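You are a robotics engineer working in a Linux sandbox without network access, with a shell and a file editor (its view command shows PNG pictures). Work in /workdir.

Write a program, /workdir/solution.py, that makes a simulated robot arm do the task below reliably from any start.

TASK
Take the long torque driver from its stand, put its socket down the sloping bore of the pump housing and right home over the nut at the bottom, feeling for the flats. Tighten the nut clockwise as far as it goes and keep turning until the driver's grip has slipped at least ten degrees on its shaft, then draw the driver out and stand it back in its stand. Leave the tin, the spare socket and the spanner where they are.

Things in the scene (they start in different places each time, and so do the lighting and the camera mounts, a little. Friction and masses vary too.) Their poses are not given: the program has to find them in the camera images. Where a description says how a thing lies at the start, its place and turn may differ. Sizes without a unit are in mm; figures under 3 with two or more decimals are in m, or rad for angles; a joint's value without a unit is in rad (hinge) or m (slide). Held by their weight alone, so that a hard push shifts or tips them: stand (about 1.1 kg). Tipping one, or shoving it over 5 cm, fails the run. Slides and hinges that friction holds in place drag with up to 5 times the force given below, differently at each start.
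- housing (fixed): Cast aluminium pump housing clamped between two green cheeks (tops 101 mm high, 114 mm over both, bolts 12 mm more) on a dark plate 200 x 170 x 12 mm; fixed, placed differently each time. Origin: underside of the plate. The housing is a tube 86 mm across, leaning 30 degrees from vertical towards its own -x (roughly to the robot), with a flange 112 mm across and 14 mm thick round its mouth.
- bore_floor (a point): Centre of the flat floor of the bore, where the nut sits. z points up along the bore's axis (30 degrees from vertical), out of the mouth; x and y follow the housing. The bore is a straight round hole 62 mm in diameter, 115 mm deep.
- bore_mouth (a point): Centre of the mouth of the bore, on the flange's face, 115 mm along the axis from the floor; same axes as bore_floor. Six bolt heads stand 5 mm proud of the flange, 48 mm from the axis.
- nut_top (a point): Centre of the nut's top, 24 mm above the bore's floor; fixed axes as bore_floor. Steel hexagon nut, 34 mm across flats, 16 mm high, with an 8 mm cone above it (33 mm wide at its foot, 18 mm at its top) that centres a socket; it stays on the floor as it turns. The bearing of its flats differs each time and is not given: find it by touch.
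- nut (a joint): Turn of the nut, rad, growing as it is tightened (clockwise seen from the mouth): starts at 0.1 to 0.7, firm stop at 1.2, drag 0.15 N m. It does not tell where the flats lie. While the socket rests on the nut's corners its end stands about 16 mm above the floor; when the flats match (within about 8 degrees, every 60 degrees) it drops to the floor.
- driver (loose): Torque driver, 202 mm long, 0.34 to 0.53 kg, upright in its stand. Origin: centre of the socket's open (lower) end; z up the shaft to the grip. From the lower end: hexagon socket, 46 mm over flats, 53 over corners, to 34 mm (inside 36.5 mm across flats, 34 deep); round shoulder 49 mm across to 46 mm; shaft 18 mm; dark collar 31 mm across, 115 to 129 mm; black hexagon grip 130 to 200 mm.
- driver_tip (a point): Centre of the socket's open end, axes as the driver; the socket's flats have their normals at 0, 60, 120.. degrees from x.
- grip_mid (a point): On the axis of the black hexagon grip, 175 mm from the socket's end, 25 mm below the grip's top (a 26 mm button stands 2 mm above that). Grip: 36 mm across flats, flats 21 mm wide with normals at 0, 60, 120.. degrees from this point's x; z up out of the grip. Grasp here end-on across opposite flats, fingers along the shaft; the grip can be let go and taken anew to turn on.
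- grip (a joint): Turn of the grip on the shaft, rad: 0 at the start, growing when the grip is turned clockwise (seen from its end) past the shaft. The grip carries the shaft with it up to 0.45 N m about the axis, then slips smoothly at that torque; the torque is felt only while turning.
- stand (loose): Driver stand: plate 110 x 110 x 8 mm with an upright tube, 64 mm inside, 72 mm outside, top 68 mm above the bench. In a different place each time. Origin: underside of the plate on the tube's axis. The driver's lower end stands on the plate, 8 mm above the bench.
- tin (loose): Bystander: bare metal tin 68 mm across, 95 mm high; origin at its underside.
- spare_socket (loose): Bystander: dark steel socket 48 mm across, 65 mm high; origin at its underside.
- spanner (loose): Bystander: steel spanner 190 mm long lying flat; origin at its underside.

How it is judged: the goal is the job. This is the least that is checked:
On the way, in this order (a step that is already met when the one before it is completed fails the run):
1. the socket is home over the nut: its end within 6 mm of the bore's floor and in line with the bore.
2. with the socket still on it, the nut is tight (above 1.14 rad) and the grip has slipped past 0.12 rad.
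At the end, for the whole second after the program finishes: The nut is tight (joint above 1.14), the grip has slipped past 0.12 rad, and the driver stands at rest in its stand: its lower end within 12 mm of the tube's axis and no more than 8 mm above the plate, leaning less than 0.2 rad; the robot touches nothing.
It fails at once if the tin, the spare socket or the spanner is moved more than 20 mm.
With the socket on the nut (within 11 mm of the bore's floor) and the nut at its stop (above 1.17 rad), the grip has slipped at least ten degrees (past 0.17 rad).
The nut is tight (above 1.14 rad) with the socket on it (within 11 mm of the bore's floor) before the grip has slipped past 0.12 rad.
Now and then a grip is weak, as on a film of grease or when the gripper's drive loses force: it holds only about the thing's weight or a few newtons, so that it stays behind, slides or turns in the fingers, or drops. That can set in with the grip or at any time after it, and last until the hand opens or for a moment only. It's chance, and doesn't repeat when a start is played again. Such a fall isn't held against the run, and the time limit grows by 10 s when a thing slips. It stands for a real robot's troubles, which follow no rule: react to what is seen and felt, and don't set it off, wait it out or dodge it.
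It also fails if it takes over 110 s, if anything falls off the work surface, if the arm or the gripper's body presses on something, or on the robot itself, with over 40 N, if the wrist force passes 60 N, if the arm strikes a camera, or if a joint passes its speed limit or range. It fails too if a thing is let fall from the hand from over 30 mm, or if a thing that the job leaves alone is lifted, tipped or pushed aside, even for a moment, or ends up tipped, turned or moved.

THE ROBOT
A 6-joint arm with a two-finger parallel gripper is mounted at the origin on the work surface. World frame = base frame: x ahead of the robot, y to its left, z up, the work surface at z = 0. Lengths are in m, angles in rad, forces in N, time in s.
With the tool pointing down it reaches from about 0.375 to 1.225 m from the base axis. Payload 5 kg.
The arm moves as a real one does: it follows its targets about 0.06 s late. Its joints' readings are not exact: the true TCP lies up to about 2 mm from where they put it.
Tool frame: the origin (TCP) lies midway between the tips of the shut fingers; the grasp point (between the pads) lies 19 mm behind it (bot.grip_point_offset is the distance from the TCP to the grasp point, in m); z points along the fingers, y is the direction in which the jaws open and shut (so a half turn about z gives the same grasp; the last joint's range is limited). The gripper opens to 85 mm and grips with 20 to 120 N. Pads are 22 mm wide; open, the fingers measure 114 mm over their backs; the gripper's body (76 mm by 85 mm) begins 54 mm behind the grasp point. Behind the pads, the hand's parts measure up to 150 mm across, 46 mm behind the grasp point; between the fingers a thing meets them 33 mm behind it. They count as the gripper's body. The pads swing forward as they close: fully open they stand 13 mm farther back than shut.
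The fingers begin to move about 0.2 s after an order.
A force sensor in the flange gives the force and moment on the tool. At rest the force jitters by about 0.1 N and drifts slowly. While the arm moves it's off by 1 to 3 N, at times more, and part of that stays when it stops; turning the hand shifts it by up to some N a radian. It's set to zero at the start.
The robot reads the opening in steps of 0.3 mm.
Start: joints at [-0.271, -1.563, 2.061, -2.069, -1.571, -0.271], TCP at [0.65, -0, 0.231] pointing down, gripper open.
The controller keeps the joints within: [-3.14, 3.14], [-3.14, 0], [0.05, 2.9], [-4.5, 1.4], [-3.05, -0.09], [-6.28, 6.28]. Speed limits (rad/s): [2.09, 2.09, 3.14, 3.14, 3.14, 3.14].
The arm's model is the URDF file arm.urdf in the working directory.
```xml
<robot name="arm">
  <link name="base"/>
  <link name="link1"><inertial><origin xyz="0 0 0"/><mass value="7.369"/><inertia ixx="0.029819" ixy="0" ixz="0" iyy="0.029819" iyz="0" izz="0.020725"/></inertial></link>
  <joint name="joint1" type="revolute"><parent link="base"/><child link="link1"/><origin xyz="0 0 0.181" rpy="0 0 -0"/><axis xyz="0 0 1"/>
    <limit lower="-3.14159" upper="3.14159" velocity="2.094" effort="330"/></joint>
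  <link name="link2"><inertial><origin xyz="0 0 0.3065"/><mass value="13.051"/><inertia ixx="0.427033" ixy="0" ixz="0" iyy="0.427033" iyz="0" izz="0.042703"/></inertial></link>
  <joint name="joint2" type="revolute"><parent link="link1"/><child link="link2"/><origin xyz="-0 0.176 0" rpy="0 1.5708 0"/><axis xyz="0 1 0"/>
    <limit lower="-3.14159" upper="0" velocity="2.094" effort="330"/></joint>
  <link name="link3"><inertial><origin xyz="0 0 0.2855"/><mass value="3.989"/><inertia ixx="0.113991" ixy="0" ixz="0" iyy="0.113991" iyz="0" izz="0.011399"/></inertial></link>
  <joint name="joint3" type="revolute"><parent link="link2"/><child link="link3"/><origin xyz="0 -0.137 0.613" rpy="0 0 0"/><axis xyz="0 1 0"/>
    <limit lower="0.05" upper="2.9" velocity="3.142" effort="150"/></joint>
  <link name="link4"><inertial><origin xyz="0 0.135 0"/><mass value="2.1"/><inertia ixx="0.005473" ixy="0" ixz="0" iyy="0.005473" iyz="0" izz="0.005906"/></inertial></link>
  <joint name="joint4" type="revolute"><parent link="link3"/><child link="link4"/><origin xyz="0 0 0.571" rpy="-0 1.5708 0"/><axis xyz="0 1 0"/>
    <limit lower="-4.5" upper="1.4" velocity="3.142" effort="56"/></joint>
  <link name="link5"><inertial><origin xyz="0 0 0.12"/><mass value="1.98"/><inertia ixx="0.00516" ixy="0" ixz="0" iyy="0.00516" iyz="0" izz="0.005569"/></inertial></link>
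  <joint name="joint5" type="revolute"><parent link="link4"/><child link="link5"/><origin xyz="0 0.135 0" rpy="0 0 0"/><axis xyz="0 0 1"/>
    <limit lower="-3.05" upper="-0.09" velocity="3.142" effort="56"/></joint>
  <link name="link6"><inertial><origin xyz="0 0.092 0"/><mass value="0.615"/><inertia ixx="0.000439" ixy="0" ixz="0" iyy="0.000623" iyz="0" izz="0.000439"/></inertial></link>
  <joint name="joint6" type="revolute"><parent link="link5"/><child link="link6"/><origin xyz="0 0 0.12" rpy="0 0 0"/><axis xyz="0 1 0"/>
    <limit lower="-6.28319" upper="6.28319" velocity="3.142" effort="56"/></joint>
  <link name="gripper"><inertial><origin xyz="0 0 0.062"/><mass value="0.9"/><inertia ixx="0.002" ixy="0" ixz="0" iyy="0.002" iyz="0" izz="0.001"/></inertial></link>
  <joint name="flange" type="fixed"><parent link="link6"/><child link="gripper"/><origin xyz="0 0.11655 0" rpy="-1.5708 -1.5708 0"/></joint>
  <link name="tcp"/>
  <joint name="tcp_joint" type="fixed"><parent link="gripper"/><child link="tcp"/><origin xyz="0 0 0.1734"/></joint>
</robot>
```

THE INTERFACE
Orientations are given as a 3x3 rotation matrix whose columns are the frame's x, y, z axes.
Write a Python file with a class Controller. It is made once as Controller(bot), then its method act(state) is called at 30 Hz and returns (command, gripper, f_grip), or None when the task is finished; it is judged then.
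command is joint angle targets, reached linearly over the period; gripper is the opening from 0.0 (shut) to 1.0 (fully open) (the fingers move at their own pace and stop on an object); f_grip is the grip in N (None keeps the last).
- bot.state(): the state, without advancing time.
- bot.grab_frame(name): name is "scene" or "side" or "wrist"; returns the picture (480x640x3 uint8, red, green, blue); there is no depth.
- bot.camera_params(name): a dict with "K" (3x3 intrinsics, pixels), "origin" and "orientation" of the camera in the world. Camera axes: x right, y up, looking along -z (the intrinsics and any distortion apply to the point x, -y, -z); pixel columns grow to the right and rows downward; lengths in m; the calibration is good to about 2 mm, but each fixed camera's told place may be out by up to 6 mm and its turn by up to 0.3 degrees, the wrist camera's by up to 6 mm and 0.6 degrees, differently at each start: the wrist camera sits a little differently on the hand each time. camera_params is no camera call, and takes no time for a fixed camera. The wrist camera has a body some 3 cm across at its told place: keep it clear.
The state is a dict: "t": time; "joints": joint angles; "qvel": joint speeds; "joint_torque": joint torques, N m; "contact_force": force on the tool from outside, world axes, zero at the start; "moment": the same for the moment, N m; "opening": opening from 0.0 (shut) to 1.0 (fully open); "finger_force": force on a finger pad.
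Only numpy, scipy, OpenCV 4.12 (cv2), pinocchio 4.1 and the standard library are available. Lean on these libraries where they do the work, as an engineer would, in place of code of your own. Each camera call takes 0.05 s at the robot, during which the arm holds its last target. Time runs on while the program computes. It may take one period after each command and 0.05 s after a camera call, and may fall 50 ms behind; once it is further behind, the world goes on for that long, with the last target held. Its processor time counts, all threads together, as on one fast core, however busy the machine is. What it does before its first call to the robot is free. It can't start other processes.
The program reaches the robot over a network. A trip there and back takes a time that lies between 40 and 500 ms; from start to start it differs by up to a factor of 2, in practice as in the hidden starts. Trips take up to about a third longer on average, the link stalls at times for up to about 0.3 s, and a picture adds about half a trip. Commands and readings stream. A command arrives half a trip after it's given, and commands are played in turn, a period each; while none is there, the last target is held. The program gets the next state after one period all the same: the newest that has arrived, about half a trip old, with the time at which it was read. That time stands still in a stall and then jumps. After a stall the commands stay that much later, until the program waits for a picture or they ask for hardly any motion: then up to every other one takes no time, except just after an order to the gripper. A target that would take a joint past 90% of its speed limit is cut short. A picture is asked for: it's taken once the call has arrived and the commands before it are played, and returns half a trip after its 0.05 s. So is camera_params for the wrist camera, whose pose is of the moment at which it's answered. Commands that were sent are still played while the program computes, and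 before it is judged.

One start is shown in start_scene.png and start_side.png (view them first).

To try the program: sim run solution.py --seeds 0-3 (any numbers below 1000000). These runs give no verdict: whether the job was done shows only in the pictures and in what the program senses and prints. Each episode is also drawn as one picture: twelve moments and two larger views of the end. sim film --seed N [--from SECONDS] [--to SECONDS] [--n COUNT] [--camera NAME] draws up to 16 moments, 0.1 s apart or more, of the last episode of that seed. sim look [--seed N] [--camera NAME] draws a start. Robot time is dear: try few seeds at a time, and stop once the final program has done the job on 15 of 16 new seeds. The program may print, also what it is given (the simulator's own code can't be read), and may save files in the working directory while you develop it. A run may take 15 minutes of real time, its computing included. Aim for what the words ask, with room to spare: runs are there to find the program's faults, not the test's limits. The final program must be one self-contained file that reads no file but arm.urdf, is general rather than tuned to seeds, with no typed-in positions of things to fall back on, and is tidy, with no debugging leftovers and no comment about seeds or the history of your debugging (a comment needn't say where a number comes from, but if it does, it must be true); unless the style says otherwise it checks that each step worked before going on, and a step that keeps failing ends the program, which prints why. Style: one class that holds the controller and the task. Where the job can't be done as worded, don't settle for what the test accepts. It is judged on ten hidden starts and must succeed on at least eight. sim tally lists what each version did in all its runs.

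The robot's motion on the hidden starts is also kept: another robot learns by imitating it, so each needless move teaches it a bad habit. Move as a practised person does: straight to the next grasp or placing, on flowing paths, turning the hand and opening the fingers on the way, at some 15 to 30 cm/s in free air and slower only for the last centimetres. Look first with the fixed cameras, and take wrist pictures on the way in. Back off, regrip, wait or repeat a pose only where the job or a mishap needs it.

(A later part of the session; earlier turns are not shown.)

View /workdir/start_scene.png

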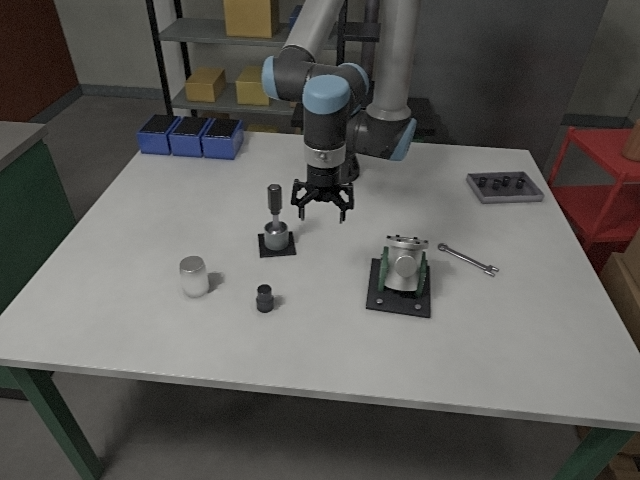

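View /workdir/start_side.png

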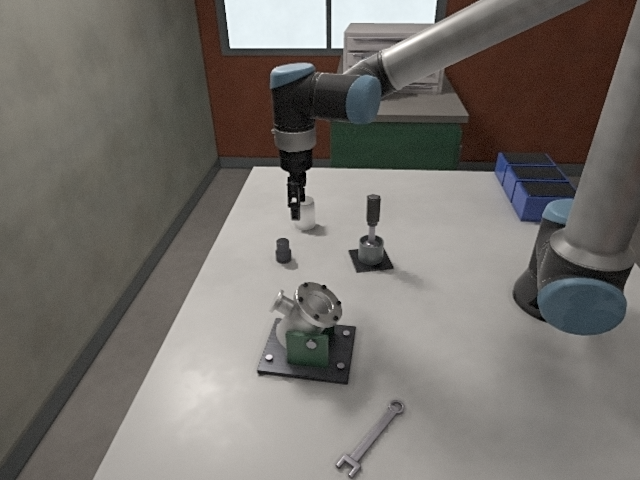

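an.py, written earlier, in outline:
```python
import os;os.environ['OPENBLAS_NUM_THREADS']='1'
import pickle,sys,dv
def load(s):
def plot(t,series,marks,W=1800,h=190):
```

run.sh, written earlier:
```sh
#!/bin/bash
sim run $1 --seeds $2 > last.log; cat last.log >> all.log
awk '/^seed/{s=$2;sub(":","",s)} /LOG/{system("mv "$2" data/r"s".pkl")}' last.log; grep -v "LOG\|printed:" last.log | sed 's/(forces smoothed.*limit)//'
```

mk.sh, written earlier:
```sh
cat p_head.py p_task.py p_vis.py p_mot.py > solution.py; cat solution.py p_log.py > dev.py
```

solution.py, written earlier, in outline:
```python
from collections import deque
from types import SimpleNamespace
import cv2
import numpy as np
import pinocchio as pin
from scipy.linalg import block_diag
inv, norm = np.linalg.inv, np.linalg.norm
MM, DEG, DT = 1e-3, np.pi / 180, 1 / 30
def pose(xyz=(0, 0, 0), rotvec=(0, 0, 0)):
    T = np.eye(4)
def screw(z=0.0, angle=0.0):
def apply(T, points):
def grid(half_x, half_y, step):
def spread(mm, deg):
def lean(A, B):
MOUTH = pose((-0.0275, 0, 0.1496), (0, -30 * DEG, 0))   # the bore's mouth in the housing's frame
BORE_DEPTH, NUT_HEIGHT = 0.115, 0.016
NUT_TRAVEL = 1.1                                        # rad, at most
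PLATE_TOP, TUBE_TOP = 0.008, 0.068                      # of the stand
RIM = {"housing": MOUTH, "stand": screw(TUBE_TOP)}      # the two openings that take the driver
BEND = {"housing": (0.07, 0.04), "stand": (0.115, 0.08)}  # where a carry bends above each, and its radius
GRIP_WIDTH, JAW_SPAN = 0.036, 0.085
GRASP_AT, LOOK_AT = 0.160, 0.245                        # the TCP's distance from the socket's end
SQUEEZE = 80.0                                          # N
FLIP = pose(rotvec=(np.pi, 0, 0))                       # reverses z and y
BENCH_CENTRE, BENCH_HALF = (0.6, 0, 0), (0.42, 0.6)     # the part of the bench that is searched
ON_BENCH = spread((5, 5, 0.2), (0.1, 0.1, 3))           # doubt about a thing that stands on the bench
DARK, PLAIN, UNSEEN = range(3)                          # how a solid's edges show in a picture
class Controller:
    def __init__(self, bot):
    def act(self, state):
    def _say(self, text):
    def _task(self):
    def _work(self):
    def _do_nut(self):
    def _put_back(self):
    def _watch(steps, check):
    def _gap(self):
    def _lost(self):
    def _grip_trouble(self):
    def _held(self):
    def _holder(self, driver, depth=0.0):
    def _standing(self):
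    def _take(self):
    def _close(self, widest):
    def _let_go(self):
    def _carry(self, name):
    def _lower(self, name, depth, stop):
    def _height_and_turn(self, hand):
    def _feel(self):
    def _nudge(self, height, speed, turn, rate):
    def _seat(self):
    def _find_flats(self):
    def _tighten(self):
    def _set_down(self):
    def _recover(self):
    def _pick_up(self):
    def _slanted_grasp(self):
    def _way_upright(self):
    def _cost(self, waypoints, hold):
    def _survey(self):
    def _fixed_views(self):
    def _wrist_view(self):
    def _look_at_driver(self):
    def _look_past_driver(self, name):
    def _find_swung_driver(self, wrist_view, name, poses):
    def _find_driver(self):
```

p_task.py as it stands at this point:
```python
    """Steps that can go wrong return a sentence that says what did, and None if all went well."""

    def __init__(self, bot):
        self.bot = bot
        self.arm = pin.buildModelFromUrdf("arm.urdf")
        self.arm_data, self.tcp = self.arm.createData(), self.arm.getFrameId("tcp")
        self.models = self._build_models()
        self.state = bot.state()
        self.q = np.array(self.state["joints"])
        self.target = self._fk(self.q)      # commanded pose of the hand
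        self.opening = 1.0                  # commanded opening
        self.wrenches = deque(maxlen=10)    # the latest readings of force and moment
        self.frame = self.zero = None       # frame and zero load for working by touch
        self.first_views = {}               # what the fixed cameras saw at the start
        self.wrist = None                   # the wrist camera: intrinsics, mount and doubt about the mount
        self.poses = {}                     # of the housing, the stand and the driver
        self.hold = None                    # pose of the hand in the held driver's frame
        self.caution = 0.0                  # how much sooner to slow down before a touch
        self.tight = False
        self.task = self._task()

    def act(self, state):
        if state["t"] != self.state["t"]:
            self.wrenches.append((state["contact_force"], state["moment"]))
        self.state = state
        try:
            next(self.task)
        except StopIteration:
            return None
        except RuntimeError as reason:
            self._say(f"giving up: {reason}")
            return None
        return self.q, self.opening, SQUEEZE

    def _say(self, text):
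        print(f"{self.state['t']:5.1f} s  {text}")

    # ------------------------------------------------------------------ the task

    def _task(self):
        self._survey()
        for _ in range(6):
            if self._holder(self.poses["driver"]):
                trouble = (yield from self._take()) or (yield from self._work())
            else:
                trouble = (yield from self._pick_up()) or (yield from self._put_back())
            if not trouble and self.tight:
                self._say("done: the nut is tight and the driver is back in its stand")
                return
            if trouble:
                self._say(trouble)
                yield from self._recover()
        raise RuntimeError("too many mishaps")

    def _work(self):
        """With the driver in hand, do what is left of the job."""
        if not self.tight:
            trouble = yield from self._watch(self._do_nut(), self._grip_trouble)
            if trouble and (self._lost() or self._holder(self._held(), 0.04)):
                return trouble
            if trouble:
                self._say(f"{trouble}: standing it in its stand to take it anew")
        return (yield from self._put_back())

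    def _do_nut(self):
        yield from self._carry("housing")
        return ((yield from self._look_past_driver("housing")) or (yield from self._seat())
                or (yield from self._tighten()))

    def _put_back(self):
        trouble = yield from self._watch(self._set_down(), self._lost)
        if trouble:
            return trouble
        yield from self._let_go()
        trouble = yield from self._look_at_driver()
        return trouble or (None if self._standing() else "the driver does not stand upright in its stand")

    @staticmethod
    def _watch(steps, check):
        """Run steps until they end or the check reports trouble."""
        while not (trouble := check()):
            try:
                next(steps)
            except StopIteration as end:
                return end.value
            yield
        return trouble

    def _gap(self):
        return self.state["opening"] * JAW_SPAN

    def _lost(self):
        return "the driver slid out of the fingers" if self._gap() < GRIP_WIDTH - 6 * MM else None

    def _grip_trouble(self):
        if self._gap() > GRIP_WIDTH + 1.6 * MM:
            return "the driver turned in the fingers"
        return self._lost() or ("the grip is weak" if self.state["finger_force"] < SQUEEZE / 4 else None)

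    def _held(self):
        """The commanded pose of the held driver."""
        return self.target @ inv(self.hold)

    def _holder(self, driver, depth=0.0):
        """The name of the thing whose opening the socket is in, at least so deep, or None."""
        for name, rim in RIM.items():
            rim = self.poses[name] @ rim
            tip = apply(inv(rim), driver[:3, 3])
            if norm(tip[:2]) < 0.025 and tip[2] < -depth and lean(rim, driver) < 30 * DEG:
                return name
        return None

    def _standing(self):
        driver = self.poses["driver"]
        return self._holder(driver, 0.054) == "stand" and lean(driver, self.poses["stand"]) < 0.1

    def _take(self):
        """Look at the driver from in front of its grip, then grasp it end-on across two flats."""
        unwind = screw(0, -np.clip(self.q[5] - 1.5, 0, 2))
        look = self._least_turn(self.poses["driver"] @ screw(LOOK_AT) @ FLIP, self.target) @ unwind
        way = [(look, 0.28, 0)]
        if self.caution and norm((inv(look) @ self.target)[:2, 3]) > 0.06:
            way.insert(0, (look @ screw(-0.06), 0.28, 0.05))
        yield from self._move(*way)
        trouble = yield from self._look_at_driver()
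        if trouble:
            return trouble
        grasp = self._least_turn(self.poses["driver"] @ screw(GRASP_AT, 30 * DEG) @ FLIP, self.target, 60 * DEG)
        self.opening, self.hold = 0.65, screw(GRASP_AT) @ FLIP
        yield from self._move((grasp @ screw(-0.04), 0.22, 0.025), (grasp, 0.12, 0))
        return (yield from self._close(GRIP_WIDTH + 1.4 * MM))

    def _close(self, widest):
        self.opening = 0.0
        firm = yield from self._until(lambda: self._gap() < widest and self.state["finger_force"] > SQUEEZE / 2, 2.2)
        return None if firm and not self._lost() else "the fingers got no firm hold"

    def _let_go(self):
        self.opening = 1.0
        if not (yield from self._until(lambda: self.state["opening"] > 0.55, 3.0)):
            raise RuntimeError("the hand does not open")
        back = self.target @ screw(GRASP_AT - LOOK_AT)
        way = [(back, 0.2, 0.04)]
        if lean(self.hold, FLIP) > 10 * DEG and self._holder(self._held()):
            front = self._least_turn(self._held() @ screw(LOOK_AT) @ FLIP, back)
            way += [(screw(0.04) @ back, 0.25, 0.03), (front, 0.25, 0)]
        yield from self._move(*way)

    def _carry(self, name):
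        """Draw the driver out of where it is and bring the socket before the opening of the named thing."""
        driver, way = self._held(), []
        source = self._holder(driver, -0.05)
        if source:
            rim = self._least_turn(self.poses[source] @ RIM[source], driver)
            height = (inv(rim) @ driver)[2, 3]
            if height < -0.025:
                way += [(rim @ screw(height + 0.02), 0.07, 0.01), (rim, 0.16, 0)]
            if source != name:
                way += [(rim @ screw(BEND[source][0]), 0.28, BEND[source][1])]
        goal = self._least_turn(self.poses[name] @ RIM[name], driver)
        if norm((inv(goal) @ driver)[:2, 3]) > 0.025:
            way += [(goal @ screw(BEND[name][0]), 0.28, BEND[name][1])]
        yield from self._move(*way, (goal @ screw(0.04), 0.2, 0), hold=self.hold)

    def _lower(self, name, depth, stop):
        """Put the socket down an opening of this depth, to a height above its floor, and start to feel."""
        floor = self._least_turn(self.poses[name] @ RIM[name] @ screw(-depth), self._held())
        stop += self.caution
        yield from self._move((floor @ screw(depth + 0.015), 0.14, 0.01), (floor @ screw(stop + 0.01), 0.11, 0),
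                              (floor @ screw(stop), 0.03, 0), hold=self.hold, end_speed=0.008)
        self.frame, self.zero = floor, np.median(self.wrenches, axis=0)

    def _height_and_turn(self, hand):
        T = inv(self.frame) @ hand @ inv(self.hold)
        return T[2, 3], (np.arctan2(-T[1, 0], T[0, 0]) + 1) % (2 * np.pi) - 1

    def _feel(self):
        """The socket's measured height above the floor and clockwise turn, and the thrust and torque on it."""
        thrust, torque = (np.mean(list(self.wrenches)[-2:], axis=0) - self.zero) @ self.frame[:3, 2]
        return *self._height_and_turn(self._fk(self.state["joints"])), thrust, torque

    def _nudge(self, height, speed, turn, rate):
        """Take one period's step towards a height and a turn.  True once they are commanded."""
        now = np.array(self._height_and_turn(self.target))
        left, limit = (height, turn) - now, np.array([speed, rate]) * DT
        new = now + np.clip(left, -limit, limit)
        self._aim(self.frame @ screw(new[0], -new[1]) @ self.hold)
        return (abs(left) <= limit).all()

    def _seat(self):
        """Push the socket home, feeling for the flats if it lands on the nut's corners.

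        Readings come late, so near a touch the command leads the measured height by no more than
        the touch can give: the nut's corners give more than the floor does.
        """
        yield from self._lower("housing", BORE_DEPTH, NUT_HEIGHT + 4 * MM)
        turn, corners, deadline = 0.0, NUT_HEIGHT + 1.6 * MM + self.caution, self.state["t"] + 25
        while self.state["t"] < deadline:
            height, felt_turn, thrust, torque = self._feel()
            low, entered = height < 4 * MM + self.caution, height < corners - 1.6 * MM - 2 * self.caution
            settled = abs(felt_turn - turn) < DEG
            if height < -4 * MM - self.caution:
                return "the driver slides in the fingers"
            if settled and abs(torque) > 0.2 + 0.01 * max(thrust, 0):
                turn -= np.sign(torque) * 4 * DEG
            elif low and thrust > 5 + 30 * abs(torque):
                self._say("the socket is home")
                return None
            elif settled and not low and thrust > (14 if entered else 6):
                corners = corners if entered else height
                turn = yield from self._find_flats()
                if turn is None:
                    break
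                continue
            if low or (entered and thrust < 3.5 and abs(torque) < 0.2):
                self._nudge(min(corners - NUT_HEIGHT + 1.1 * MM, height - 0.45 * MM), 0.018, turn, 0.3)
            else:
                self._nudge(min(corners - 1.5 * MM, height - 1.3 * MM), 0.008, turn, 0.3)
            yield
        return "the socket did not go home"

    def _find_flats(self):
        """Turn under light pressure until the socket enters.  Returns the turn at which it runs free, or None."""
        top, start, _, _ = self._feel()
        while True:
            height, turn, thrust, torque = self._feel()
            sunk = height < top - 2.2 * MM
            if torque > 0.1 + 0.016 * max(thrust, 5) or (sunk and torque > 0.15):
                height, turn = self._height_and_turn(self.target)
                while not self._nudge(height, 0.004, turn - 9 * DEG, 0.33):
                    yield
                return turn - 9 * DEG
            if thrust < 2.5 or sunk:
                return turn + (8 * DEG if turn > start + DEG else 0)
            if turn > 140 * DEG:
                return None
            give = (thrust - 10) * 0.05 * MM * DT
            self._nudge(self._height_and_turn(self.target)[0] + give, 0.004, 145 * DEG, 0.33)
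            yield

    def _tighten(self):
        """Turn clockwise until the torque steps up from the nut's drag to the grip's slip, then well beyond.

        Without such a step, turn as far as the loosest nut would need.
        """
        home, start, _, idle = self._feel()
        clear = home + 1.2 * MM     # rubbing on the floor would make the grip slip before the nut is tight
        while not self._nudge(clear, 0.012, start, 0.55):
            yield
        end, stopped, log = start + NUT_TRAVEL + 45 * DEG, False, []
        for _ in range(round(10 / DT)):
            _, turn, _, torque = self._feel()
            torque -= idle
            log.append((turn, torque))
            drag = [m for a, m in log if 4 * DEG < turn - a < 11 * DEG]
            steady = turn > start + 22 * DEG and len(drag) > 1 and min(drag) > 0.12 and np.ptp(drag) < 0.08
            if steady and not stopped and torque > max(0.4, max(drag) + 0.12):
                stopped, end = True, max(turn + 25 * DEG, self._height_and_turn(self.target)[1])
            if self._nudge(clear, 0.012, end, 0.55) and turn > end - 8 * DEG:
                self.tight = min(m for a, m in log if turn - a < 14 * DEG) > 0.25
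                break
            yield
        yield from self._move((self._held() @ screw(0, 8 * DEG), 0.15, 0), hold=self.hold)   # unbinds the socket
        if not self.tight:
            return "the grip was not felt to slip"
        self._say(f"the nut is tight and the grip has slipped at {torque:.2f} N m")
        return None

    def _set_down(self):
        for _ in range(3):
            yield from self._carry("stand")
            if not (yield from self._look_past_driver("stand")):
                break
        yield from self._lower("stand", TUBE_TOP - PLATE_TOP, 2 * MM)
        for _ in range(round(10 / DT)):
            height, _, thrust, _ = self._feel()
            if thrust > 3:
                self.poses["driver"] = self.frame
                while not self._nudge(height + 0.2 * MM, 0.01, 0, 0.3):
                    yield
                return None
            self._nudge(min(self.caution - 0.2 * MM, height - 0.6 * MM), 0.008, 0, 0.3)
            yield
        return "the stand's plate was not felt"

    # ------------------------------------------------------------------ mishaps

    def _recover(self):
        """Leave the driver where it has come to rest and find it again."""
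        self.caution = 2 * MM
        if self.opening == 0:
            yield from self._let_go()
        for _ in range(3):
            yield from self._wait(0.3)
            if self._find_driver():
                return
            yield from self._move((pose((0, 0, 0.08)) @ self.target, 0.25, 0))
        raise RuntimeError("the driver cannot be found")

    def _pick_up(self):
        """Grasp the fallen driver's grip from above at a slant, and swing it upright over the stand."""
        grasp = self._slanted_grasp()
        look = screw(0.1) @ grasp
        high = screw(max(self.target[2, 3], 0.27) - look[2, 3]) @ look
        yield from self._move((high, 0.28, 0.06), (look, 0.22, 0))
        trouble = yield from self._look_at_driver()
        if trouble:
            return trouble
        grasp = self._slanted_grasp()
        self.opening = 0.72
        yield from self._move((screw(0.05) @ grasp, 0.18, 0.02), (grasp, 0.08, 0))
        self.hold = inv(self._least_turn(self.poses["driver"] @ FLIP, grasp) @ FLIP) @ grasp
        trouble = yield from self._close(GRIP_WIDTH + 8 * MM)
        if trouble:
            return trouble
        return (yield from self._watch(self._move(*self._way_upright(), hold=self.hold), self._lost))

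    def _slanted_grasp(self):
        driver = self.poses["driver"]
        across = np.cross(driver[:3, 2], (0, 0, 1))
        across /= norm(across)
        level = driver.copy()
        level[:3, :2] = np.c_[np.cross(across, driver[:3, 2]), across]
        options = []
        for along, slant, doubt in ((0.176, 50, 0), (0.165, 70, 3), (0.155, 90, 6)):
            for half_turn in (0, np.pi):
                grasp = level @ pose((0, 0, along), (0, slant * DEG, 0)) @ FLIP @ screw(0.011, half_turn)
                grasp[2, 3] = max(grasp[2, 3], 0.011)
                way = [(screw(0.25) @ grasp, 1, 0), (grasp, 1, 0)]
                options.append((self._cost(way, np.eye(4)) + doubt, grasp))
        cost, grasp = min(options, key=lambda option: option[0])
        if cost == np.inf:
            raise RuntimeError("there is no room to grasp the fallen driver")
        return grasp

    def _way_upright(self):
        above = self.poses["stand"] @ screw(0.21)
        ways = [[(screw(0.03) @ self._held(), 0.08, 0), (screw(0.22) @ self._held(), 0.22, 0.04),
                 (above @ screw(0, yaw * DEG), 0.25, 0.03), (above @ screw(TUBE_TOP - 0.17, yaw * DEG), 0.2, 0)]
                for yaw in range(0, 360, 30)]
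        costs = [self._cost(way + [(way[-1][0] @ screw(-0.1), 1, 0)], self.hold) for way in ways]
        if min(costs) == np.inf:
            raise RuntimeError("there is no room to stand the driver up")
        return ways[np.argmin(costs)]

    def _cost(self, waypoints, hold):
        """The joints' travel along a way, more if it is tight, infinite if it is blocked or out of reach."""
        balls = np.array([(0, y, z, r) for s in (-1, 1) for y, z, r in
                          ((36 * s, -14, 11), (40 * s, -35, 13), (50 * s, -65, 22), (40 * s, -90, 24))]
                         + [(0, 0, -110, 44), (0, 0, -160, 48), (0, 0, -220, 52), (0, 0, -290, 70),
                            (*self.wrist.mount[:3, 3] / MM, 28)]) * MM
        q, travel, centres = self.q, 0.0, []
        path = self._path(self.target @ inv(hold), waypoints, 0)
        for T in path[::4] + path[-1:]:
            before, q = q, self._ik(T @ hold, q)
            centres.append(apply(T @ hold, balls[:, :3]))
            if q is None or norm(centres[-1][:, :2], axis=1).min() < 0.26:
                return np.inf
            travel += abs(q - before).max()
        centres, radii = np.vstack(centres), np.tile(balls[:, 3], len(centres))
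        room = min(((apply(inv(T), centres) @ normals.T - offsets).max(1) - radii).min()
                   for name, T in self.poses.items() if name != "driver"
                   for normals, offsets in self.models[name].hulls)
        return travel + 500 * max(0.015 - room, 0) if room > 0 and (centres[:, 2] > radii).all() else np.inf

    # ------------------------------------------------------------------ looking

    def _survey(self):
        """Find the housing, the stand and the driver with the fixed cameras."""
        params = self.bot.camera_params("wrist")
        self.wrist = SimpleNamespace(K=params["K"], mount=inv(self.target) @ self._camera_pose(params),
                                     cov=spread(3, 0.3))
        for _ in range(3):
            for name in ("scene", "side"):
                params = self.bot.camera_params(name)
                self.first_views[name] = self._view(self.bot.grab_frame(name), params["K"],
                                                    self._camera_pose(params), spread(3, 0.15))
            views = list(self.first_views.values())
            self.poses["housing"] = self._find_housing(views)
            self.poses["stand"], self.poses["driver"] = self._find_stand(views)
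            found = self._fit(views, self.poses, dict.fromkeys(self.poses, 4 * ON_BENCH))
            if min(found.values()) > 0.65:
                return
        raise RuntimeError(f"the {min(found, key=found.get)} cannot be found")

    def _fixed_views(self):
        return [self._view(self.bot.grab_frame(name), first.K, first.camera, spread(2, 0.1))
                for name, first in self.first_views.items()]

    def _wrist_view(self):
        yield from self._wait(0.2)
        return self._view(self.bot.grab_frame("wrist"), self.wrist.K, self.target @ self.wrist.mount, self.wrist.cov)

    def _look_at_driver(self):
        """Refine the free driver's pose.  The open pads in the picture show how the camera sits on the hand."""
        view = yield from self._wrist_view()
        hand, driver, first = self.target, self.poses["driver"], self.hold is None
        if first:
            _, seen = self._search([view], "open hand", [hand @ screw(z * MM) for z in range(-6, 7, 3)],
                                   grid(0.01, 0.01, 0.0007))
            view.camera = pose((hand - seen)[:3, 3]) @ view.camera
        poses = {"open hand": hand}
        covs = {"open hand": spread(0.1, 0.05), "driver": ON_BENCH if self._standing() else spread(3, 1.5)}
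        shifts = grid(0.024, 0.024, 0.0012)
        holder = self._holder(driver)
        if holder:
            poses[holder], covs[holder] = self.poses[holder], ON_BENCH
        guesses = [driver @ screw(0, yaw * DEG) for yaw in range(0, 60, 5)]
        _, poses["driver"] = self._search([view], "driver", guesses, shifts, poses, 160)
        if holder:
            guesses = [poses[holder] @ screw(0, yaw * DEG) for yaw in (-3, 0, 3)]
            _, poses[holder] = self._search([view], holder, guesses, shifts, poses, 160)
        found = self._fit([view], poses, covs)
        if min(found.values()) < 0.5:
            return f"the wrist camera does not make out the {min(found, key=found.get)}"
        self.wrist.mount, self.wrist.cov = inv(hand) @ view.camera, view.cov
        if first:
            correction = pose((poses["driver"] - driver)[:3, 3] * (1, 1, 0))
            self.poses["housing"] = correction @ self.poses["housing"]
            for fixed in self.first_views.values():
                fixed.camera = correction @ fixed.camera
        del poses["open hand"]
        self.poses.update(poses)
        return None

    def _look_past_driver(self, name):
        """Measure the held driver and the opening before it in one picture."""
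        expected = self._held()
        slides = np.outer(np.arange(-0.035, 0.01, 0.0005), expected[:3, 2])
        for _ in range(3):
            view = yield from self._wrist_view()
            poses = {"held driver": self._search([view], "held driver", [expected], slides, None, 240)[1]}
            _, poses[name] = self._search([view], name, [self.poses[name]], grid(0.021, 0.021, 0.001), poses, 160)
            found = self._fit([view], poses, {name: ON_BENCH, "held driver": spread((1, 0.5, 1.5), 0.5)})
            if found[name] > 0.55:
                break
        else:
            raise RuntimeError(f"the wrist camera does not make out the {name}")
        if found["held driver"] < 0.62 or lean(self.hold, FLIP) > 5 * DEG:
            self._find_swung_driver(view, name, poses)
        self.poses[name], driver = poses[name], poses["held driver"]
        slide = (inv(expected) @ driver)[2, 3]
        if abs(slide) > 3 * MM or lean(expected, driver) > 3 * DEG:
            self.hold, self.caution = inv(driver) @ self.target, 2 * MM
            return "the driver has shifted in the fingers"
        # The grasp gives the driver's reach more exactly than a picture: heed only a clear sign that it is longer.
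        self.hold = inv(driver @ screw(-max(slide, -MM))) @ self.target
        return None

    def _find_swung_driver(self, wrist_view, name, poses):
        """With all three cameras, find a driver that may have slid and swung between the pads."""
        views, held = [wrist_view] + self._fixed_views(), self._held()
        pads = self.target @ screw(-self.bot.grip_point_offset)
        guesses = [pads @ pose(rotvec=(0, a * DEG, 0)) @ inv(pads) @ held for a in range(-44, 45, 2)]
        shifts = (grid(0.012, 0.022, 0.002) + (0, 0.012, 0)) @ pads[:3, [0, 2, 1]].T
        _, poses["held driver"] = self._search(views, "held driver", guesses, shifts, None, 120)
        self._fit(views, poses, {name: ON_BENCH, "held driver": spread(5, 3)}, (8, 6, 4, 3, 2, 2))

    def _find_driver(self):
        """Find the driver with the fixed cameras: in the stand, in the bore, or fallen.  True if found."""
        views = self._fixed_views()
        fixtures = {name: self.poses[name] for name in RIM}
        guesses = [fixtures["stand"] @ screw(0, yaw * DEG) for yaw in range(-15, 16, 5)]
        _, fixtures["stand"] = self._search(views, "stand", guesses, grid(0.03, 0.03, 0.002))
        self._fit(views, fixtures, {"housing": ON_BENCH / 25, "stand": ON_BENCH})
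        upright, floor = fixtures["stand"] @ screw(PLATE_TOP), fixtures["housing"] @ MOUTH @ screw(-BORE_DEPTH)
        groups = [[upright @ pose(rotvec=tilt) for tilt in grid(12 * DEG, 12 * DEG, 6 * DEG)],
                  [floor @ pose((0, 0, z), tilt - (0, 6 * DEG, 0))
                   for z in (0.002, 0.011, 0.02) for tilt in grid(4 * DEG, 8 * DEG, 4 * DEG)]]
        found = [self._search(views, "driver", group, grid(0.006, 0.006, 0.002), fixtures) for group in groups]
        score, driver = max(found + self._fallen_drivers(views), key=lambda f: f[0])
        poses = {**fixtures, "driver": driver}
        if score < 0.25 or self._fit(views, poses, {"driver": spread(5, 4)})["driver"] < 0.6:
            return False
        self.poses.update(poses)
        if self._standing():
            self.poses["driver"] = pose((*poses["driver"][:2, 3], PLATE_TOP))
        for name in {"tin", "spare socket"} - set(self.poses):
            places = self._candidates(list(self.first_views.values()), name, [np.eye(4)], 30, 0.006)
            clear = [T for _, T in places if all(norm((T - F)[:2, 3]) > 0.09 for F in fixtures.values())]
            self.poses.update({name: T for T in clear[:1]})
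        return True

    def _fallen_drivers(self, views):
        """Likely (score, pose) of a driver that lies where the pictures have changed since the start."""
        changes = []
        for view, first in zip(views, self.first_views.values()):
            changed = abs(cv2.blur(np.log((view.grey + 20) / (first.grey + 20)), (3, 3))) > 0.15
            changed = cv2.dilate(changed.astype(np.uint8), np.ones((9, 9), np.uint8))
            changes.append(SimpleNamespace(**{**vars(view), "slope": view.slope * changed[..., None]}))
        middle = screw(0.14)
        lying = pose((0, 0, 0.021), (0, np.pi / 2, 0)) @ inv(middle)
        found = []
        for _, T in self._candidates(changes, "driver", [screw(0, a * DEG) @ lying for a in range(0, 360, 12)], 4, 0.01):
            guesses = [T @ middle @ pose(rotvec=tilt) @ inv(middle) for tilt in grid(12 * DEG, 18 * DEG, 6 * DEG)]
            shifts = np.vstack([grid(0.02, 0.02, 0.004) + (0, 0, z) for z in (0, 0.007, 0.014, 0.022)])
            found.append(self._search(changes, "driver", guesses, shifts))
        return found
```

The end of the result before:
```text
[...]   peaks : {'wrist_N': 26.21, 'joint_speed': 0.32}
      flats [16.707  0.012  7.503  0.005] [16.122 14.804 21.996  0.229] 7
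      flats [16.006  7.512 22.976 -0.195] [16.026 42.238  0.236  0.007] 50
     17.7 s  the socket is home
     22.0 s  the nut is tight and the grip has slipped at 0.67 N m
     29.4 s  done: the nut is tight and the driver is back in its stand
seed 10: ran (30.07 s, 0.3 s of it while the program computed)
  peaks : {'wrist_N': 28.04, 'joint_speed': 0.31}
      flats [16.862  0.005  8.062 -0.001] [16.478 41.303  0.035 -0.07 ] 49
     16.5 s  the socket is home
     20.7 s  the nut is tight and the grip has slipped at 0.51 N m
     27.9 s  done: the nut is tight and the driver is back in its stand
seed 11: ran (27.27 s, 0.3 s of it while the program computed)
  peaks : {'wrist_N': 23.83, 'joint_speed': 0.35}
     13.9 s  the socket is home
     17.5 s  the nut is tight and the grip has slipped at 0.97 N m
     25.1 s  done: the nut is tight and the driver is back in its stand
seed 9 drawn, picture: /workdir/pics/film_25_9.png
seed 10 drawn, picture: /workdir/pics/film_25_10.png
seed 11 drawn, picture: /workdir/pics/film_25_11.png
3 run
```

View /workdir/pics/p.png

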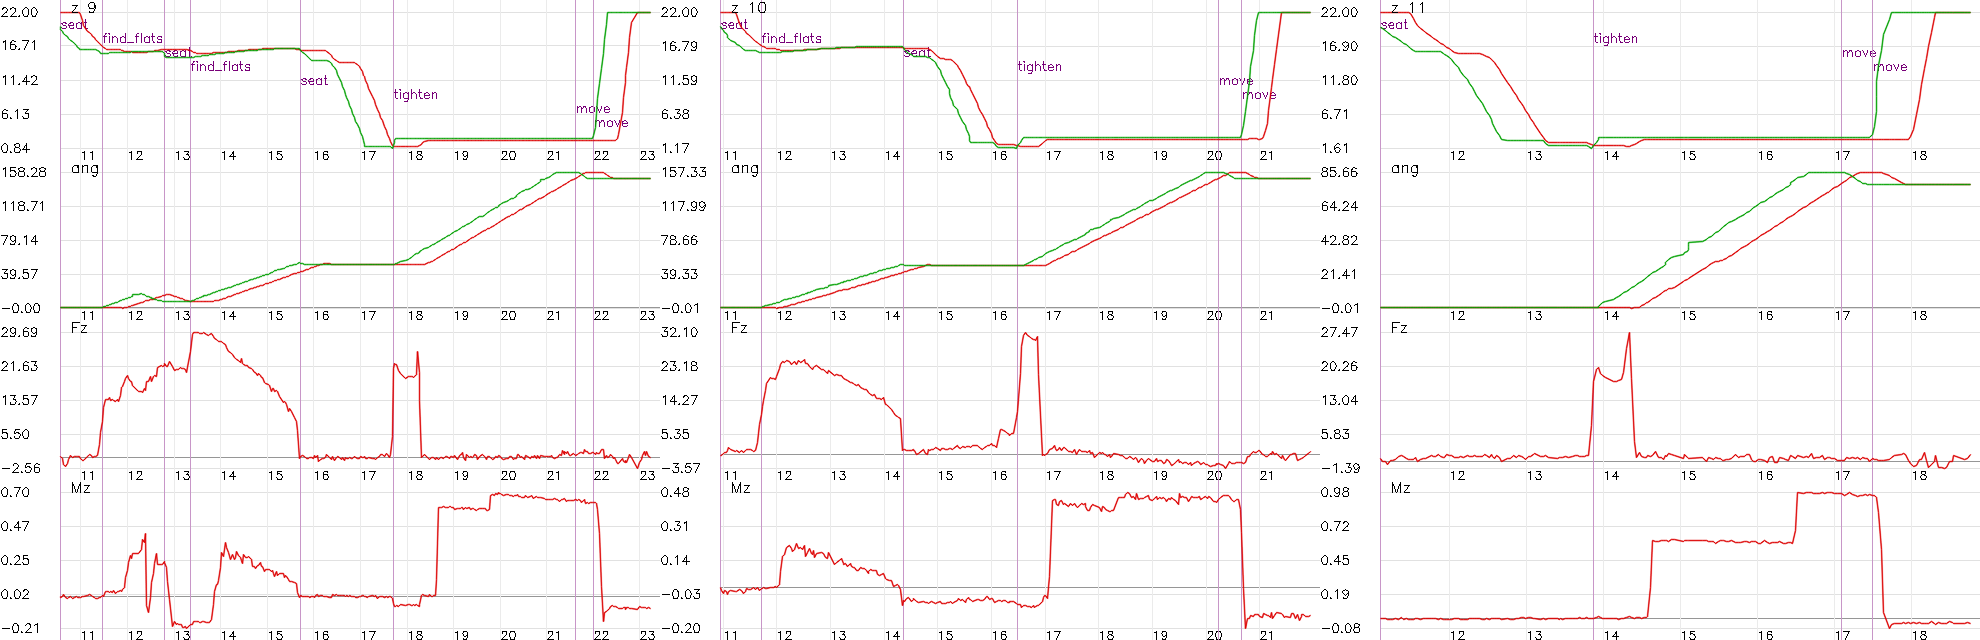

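```bash
cd /workdir; python3 - <<'E'
s=open('p_task.py').read()
a=s.index('        end, stopped, log');b=s.index('            if self._nudge(clear, 0.012, end')
s=s[:a]+'''        end, stop, log = start + NUT_TRAVEL + 45 * DEG, start, {}
        for _ in range(round(10 / DT)):
            _, turn, _, torque = self._feel()
            log[turn] = torque = torque - idle
            if turn > stop + 12 * DEG and self._stepped_up(log, turn):
                stop, end = turn, max(turn + 22 * DEG, self._height_and_turn(self.target)[1])
'''+s[b:]
s=s.replace("for a, m in log if turn - a < 14","for a, m in log.items() if turn - a < 14")
s=s.replace('''    def _set_down(self):''','''    @staticmethod
    def _stepped_up(log, turn):
        """Whether the torque, logged by turn, has just risen from one steady level to a higher one."""
        before = [m for a, m in log.items() if 7 * DEG < turn - a < 14 * DEG]
        after = [m for a, m in log.items() if turn - a < 4 * DEG]
        if min(len(before), len(after)) < 3 or min(before) < 0.12 or min(after) < 0.35:
            return False
        return np.mean(after) - np.mean(before) > 0.03 + np.ptp(before)

    def _set_down(self):''')
s=s.replace('''        top, start, _, _ = self._feel()
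''','''        top, start, thrust, _ = self._feel()
        press = top + (thrust - 14) * 0.045 * MM
''').replace('''            give = (thrust - 10) * 0.05 * MM * DT
            self._nudge(self._height_and_turn(self.target)[0] + give, 0.004, 145 * DEG, 0.33)''','''            if turn > start + DEG:
                press += (thrust - 11) * 0.05 * MM * DT
            self._nudge(press, 0.008, 145 * DEG, 0.33)''').replace("height - 1.3 * MM), 0.008","height - MM), 0.008")
open('p_task.py','w').write(s)
E
sh mk.sh; cat > t6.py <<'E'
from an import *
import solution
for s in sys.argv[1:]:
    L=[l for l in load(s)[0] if l['mark'].endswith('tighten')]
    if not L: continue
    B,hold=L[0]['frame'],L[0]['hold'];L=[l for i,l in enumerate(L) if i==0 or l['t']!=L[i-1]['t']]
    D=np.array([inv(B)@l['hand']@inv(hold) for l in L]);a=-np.unwrap(np.arctan2(D[:,1,0],D[:,0,0]));m=np.array([l['moment'] for l in L])@B[:3,2];m=(m+np.r_[m[0],m[:-1]])/2-m[0]
    log={};hit=[];mar=[]
    for x,y in zip(a,m):
        log[x]=y
        if solution.Controller._stepped_up(log,x):hit.append(round((x-a[0])/DEG))
        b=[v for k,v in log.items() if 7*DEG<x-k<14*DEG];f=[v for k,v in log.items() if x-k<4*DEG]
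        if len(b)>2 and len(f)>2 and min(b)>.12:mar.append(((x-a[0])/DEG,np.mean(f)-np.mean(b)-np.ptp(b),np.mean(b)))
    mar=np.array(mar);p=mar[mar[:,1].argmax()];print(s,'hits',hit,'end %.0f'%((a[-1]-a[0])/DEG),'peak',p,'slip %.2f'%m[-1],'elsewhere %.3f'%mar[abs(mar[:,0]-p[0])>10,1].max())
E
python3 t6.py 8 9 10 11 12 13
cat > p_inj.py <<'E'

_L=Controller
class Controller(_L):
    """fault injection: slacken the fingers behind the program's back"""
    n=None
    def act(s,st):
        st=dict(st)
        if s.n is not None and s.n<LEN+30 and st['opening']>.4 and s.opening==0: st['opening']=.416;st['finger_force']=80.
        r=super().act(st)
        if r is None: return r
        if s.n is None and s.hold is not None and s.opening==0 and WHEN(s,s._stack(),s._held()): s.n=0;print('INJECT',st['t'])
        if s.n is not None:
            s.n+=1
            if s.n<LEN: return r[0],max(r[1],GAP),r[2]
        return r
E
inj(){ (cat dev.py p_inj.py; echo "LEN=$2;GAP=$3;WHEN=lambda s,m,T:$4") > inj_$1.py; }; declare -f inj > inj.sh
cat >> inj.sh <<'E'
sh mk.sh
inj a 55 .47 "m.endswith('close')"
inj c 40 .46 "m.endswith('tighten/move')"
inj b 14 .47 "'carry' in m and norm((T-s.poses['stand'])[:2,3])>.075"
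inj d 14 .47 "s.tight and 'carry' in m and norm((T-s.poses['stand'])[:2,3])<.2"
inj e 14 .47 "'lower' in m and s._holder(T,.02)"
E
. ./inj.sh; ./run.sh inj_a.py 14; ./run.sh inj_c.py 15; ./run.sh inj_b.py 16
```

```text
8 hits [65, 66, 67, 68, 69, 70, 71, 72] end 81 peak [70.1   0.42  0.61] slip 1.05 elsewhere 0.004
9 hits [46, 47, 48, 49, 49, 50, 51] end 100 peak [50.17  0.09  0.63] slip 0.69 elsewhere -0.006
10 hits [45, 46, 47, 48, 50] end 100 peak [48.33  0.05  0.47] slip 0.51 elsewhere -0.003
11 hits [61, 63, 64, 65, 66, 67, 68, 70] end 77 peak [66.17  0.38  0.59] slip 0.97 elsewhere -0.006
12 hits [72, 73, 74, 75, 76, 77, 78, 79, 80] end 89 peak [77.2   0.43  0.6 ] slip 1.05 elsewhere 0.013
13 hits [24, 25, 26, 27, 28, 29, 30, 31] end 39 peak [28.61  0.57  0.43] slip 1.02 elsewhere -0.009
seed 14: ran (27.07 s, 0.29 s of it while the program computed)
  peaks : {'wrist_N': 31.09, 'joint_speed': 0.27}
      fit 0.0 {'housing': 0.95, 'stand': 0.98, 'driver': 0.97} 
      fit 2.9 {'open hand': 0.98, 'driver': 0.79, 'stand': 0.96} 
      fit 7.7 {'housing': 0.91, 'held driver': 0.8} [ -0.027  -0.092 159.781]
      flats [17.375  0.015  6.174  0.009] [17.009 42.413  0.125  0.007] 50
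     15.1 s  the socket is home
     18.2 s  the nut is tight and the grip has slipped at 1.05 N m
      fit 21.2 {'stand': 0.94, 'held driver': 0.77} [  0.094  -0.151 160.526]
      fit 25.1 {'open hand': 0.98, 'driver': 0.83, 'stand': 0.99} 
     25.1 s  done: the nut is tight and the driver is back in its stand
seed 14 drawn, picture: /workdir/pics/film_26_14.png
1 run
seed 15: ran (39.06 s, 1.22 s of it while the program computed)
  peaks : {'wrist_N': 16.12, 'joint_speed': 0.43}
      fit 0.0 {'housing': 0.97, 'stand': 0.99, 'driver': 0.97} 
      fit 3.4 {'open hand': 0.97, 'driver': 0.72, 'stand': 0.94} 
      fit 9.1 {'housing': 0.88, 'held driver': 0.7} [ -0.83   -0.485 161.53 ]
     14.1 s  the socket is home
    INJECT 17.9417
     18.3 s  the nut is tight and the grip has slipped at 0.58 N m
     20.0 s  the driver slid out of the fingers
      fit 22.0 {'housing': 0.93, 'stand': 0.99} 
      fit 22.0 {'driver': 0.95} 
      fit 25.5 {'open hand': 0.96, 'driver': 0.71, 'housing': 0.84} 
      fit 31.7 {'stand': 0.91, 'held driver': 0.76} [  0.609  -0.755 159.775]
      fit 36.9 {'open hand': 0.96, 'driver': 0.82, 'stand': 0.93} 
     36.9 s  done: the nut is tight and the driver is back in its stand
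seed 15 drawn, picture: /workdir/pics/film_27_15.png
1 run
seed 16: ran (18.75 s, 2.52 s of it while the program computed)
  peaks : {'wrist_N': 6.39, 'joint_speed': 0.44}
      fit 0.0 {'housing': 0.98, 'stand': 0.99, 'driver': 0.96} 
      fit 3.3 {'open hand': 0.96, 'driver': 0.78, 'stand': 0.94} 
    INJECT 6.4917
      7.6 s  the grip is weak: standing it in its stand to take it anew
      7.6 s  the driver slid out of the fingers
      fit 9.5 {'housing': 0.99, 'stand': 0.98} 
      fit 9.5 {'driver': 0.54} 
      fit 12.3 {'housing': 0.98, 'stand': 0.98} 
      fit 12.3 {'driver': 0.55} 
      fit 14.9 {'housing': 0.99, 'stand': 0.98} 
      fit 14.9 {'driver': 0.53} 
     17.1 s  giving up: the driver cannot be found
seed 16 drawn, picture: /workdir/pics/film_28_16.png
1 run
```

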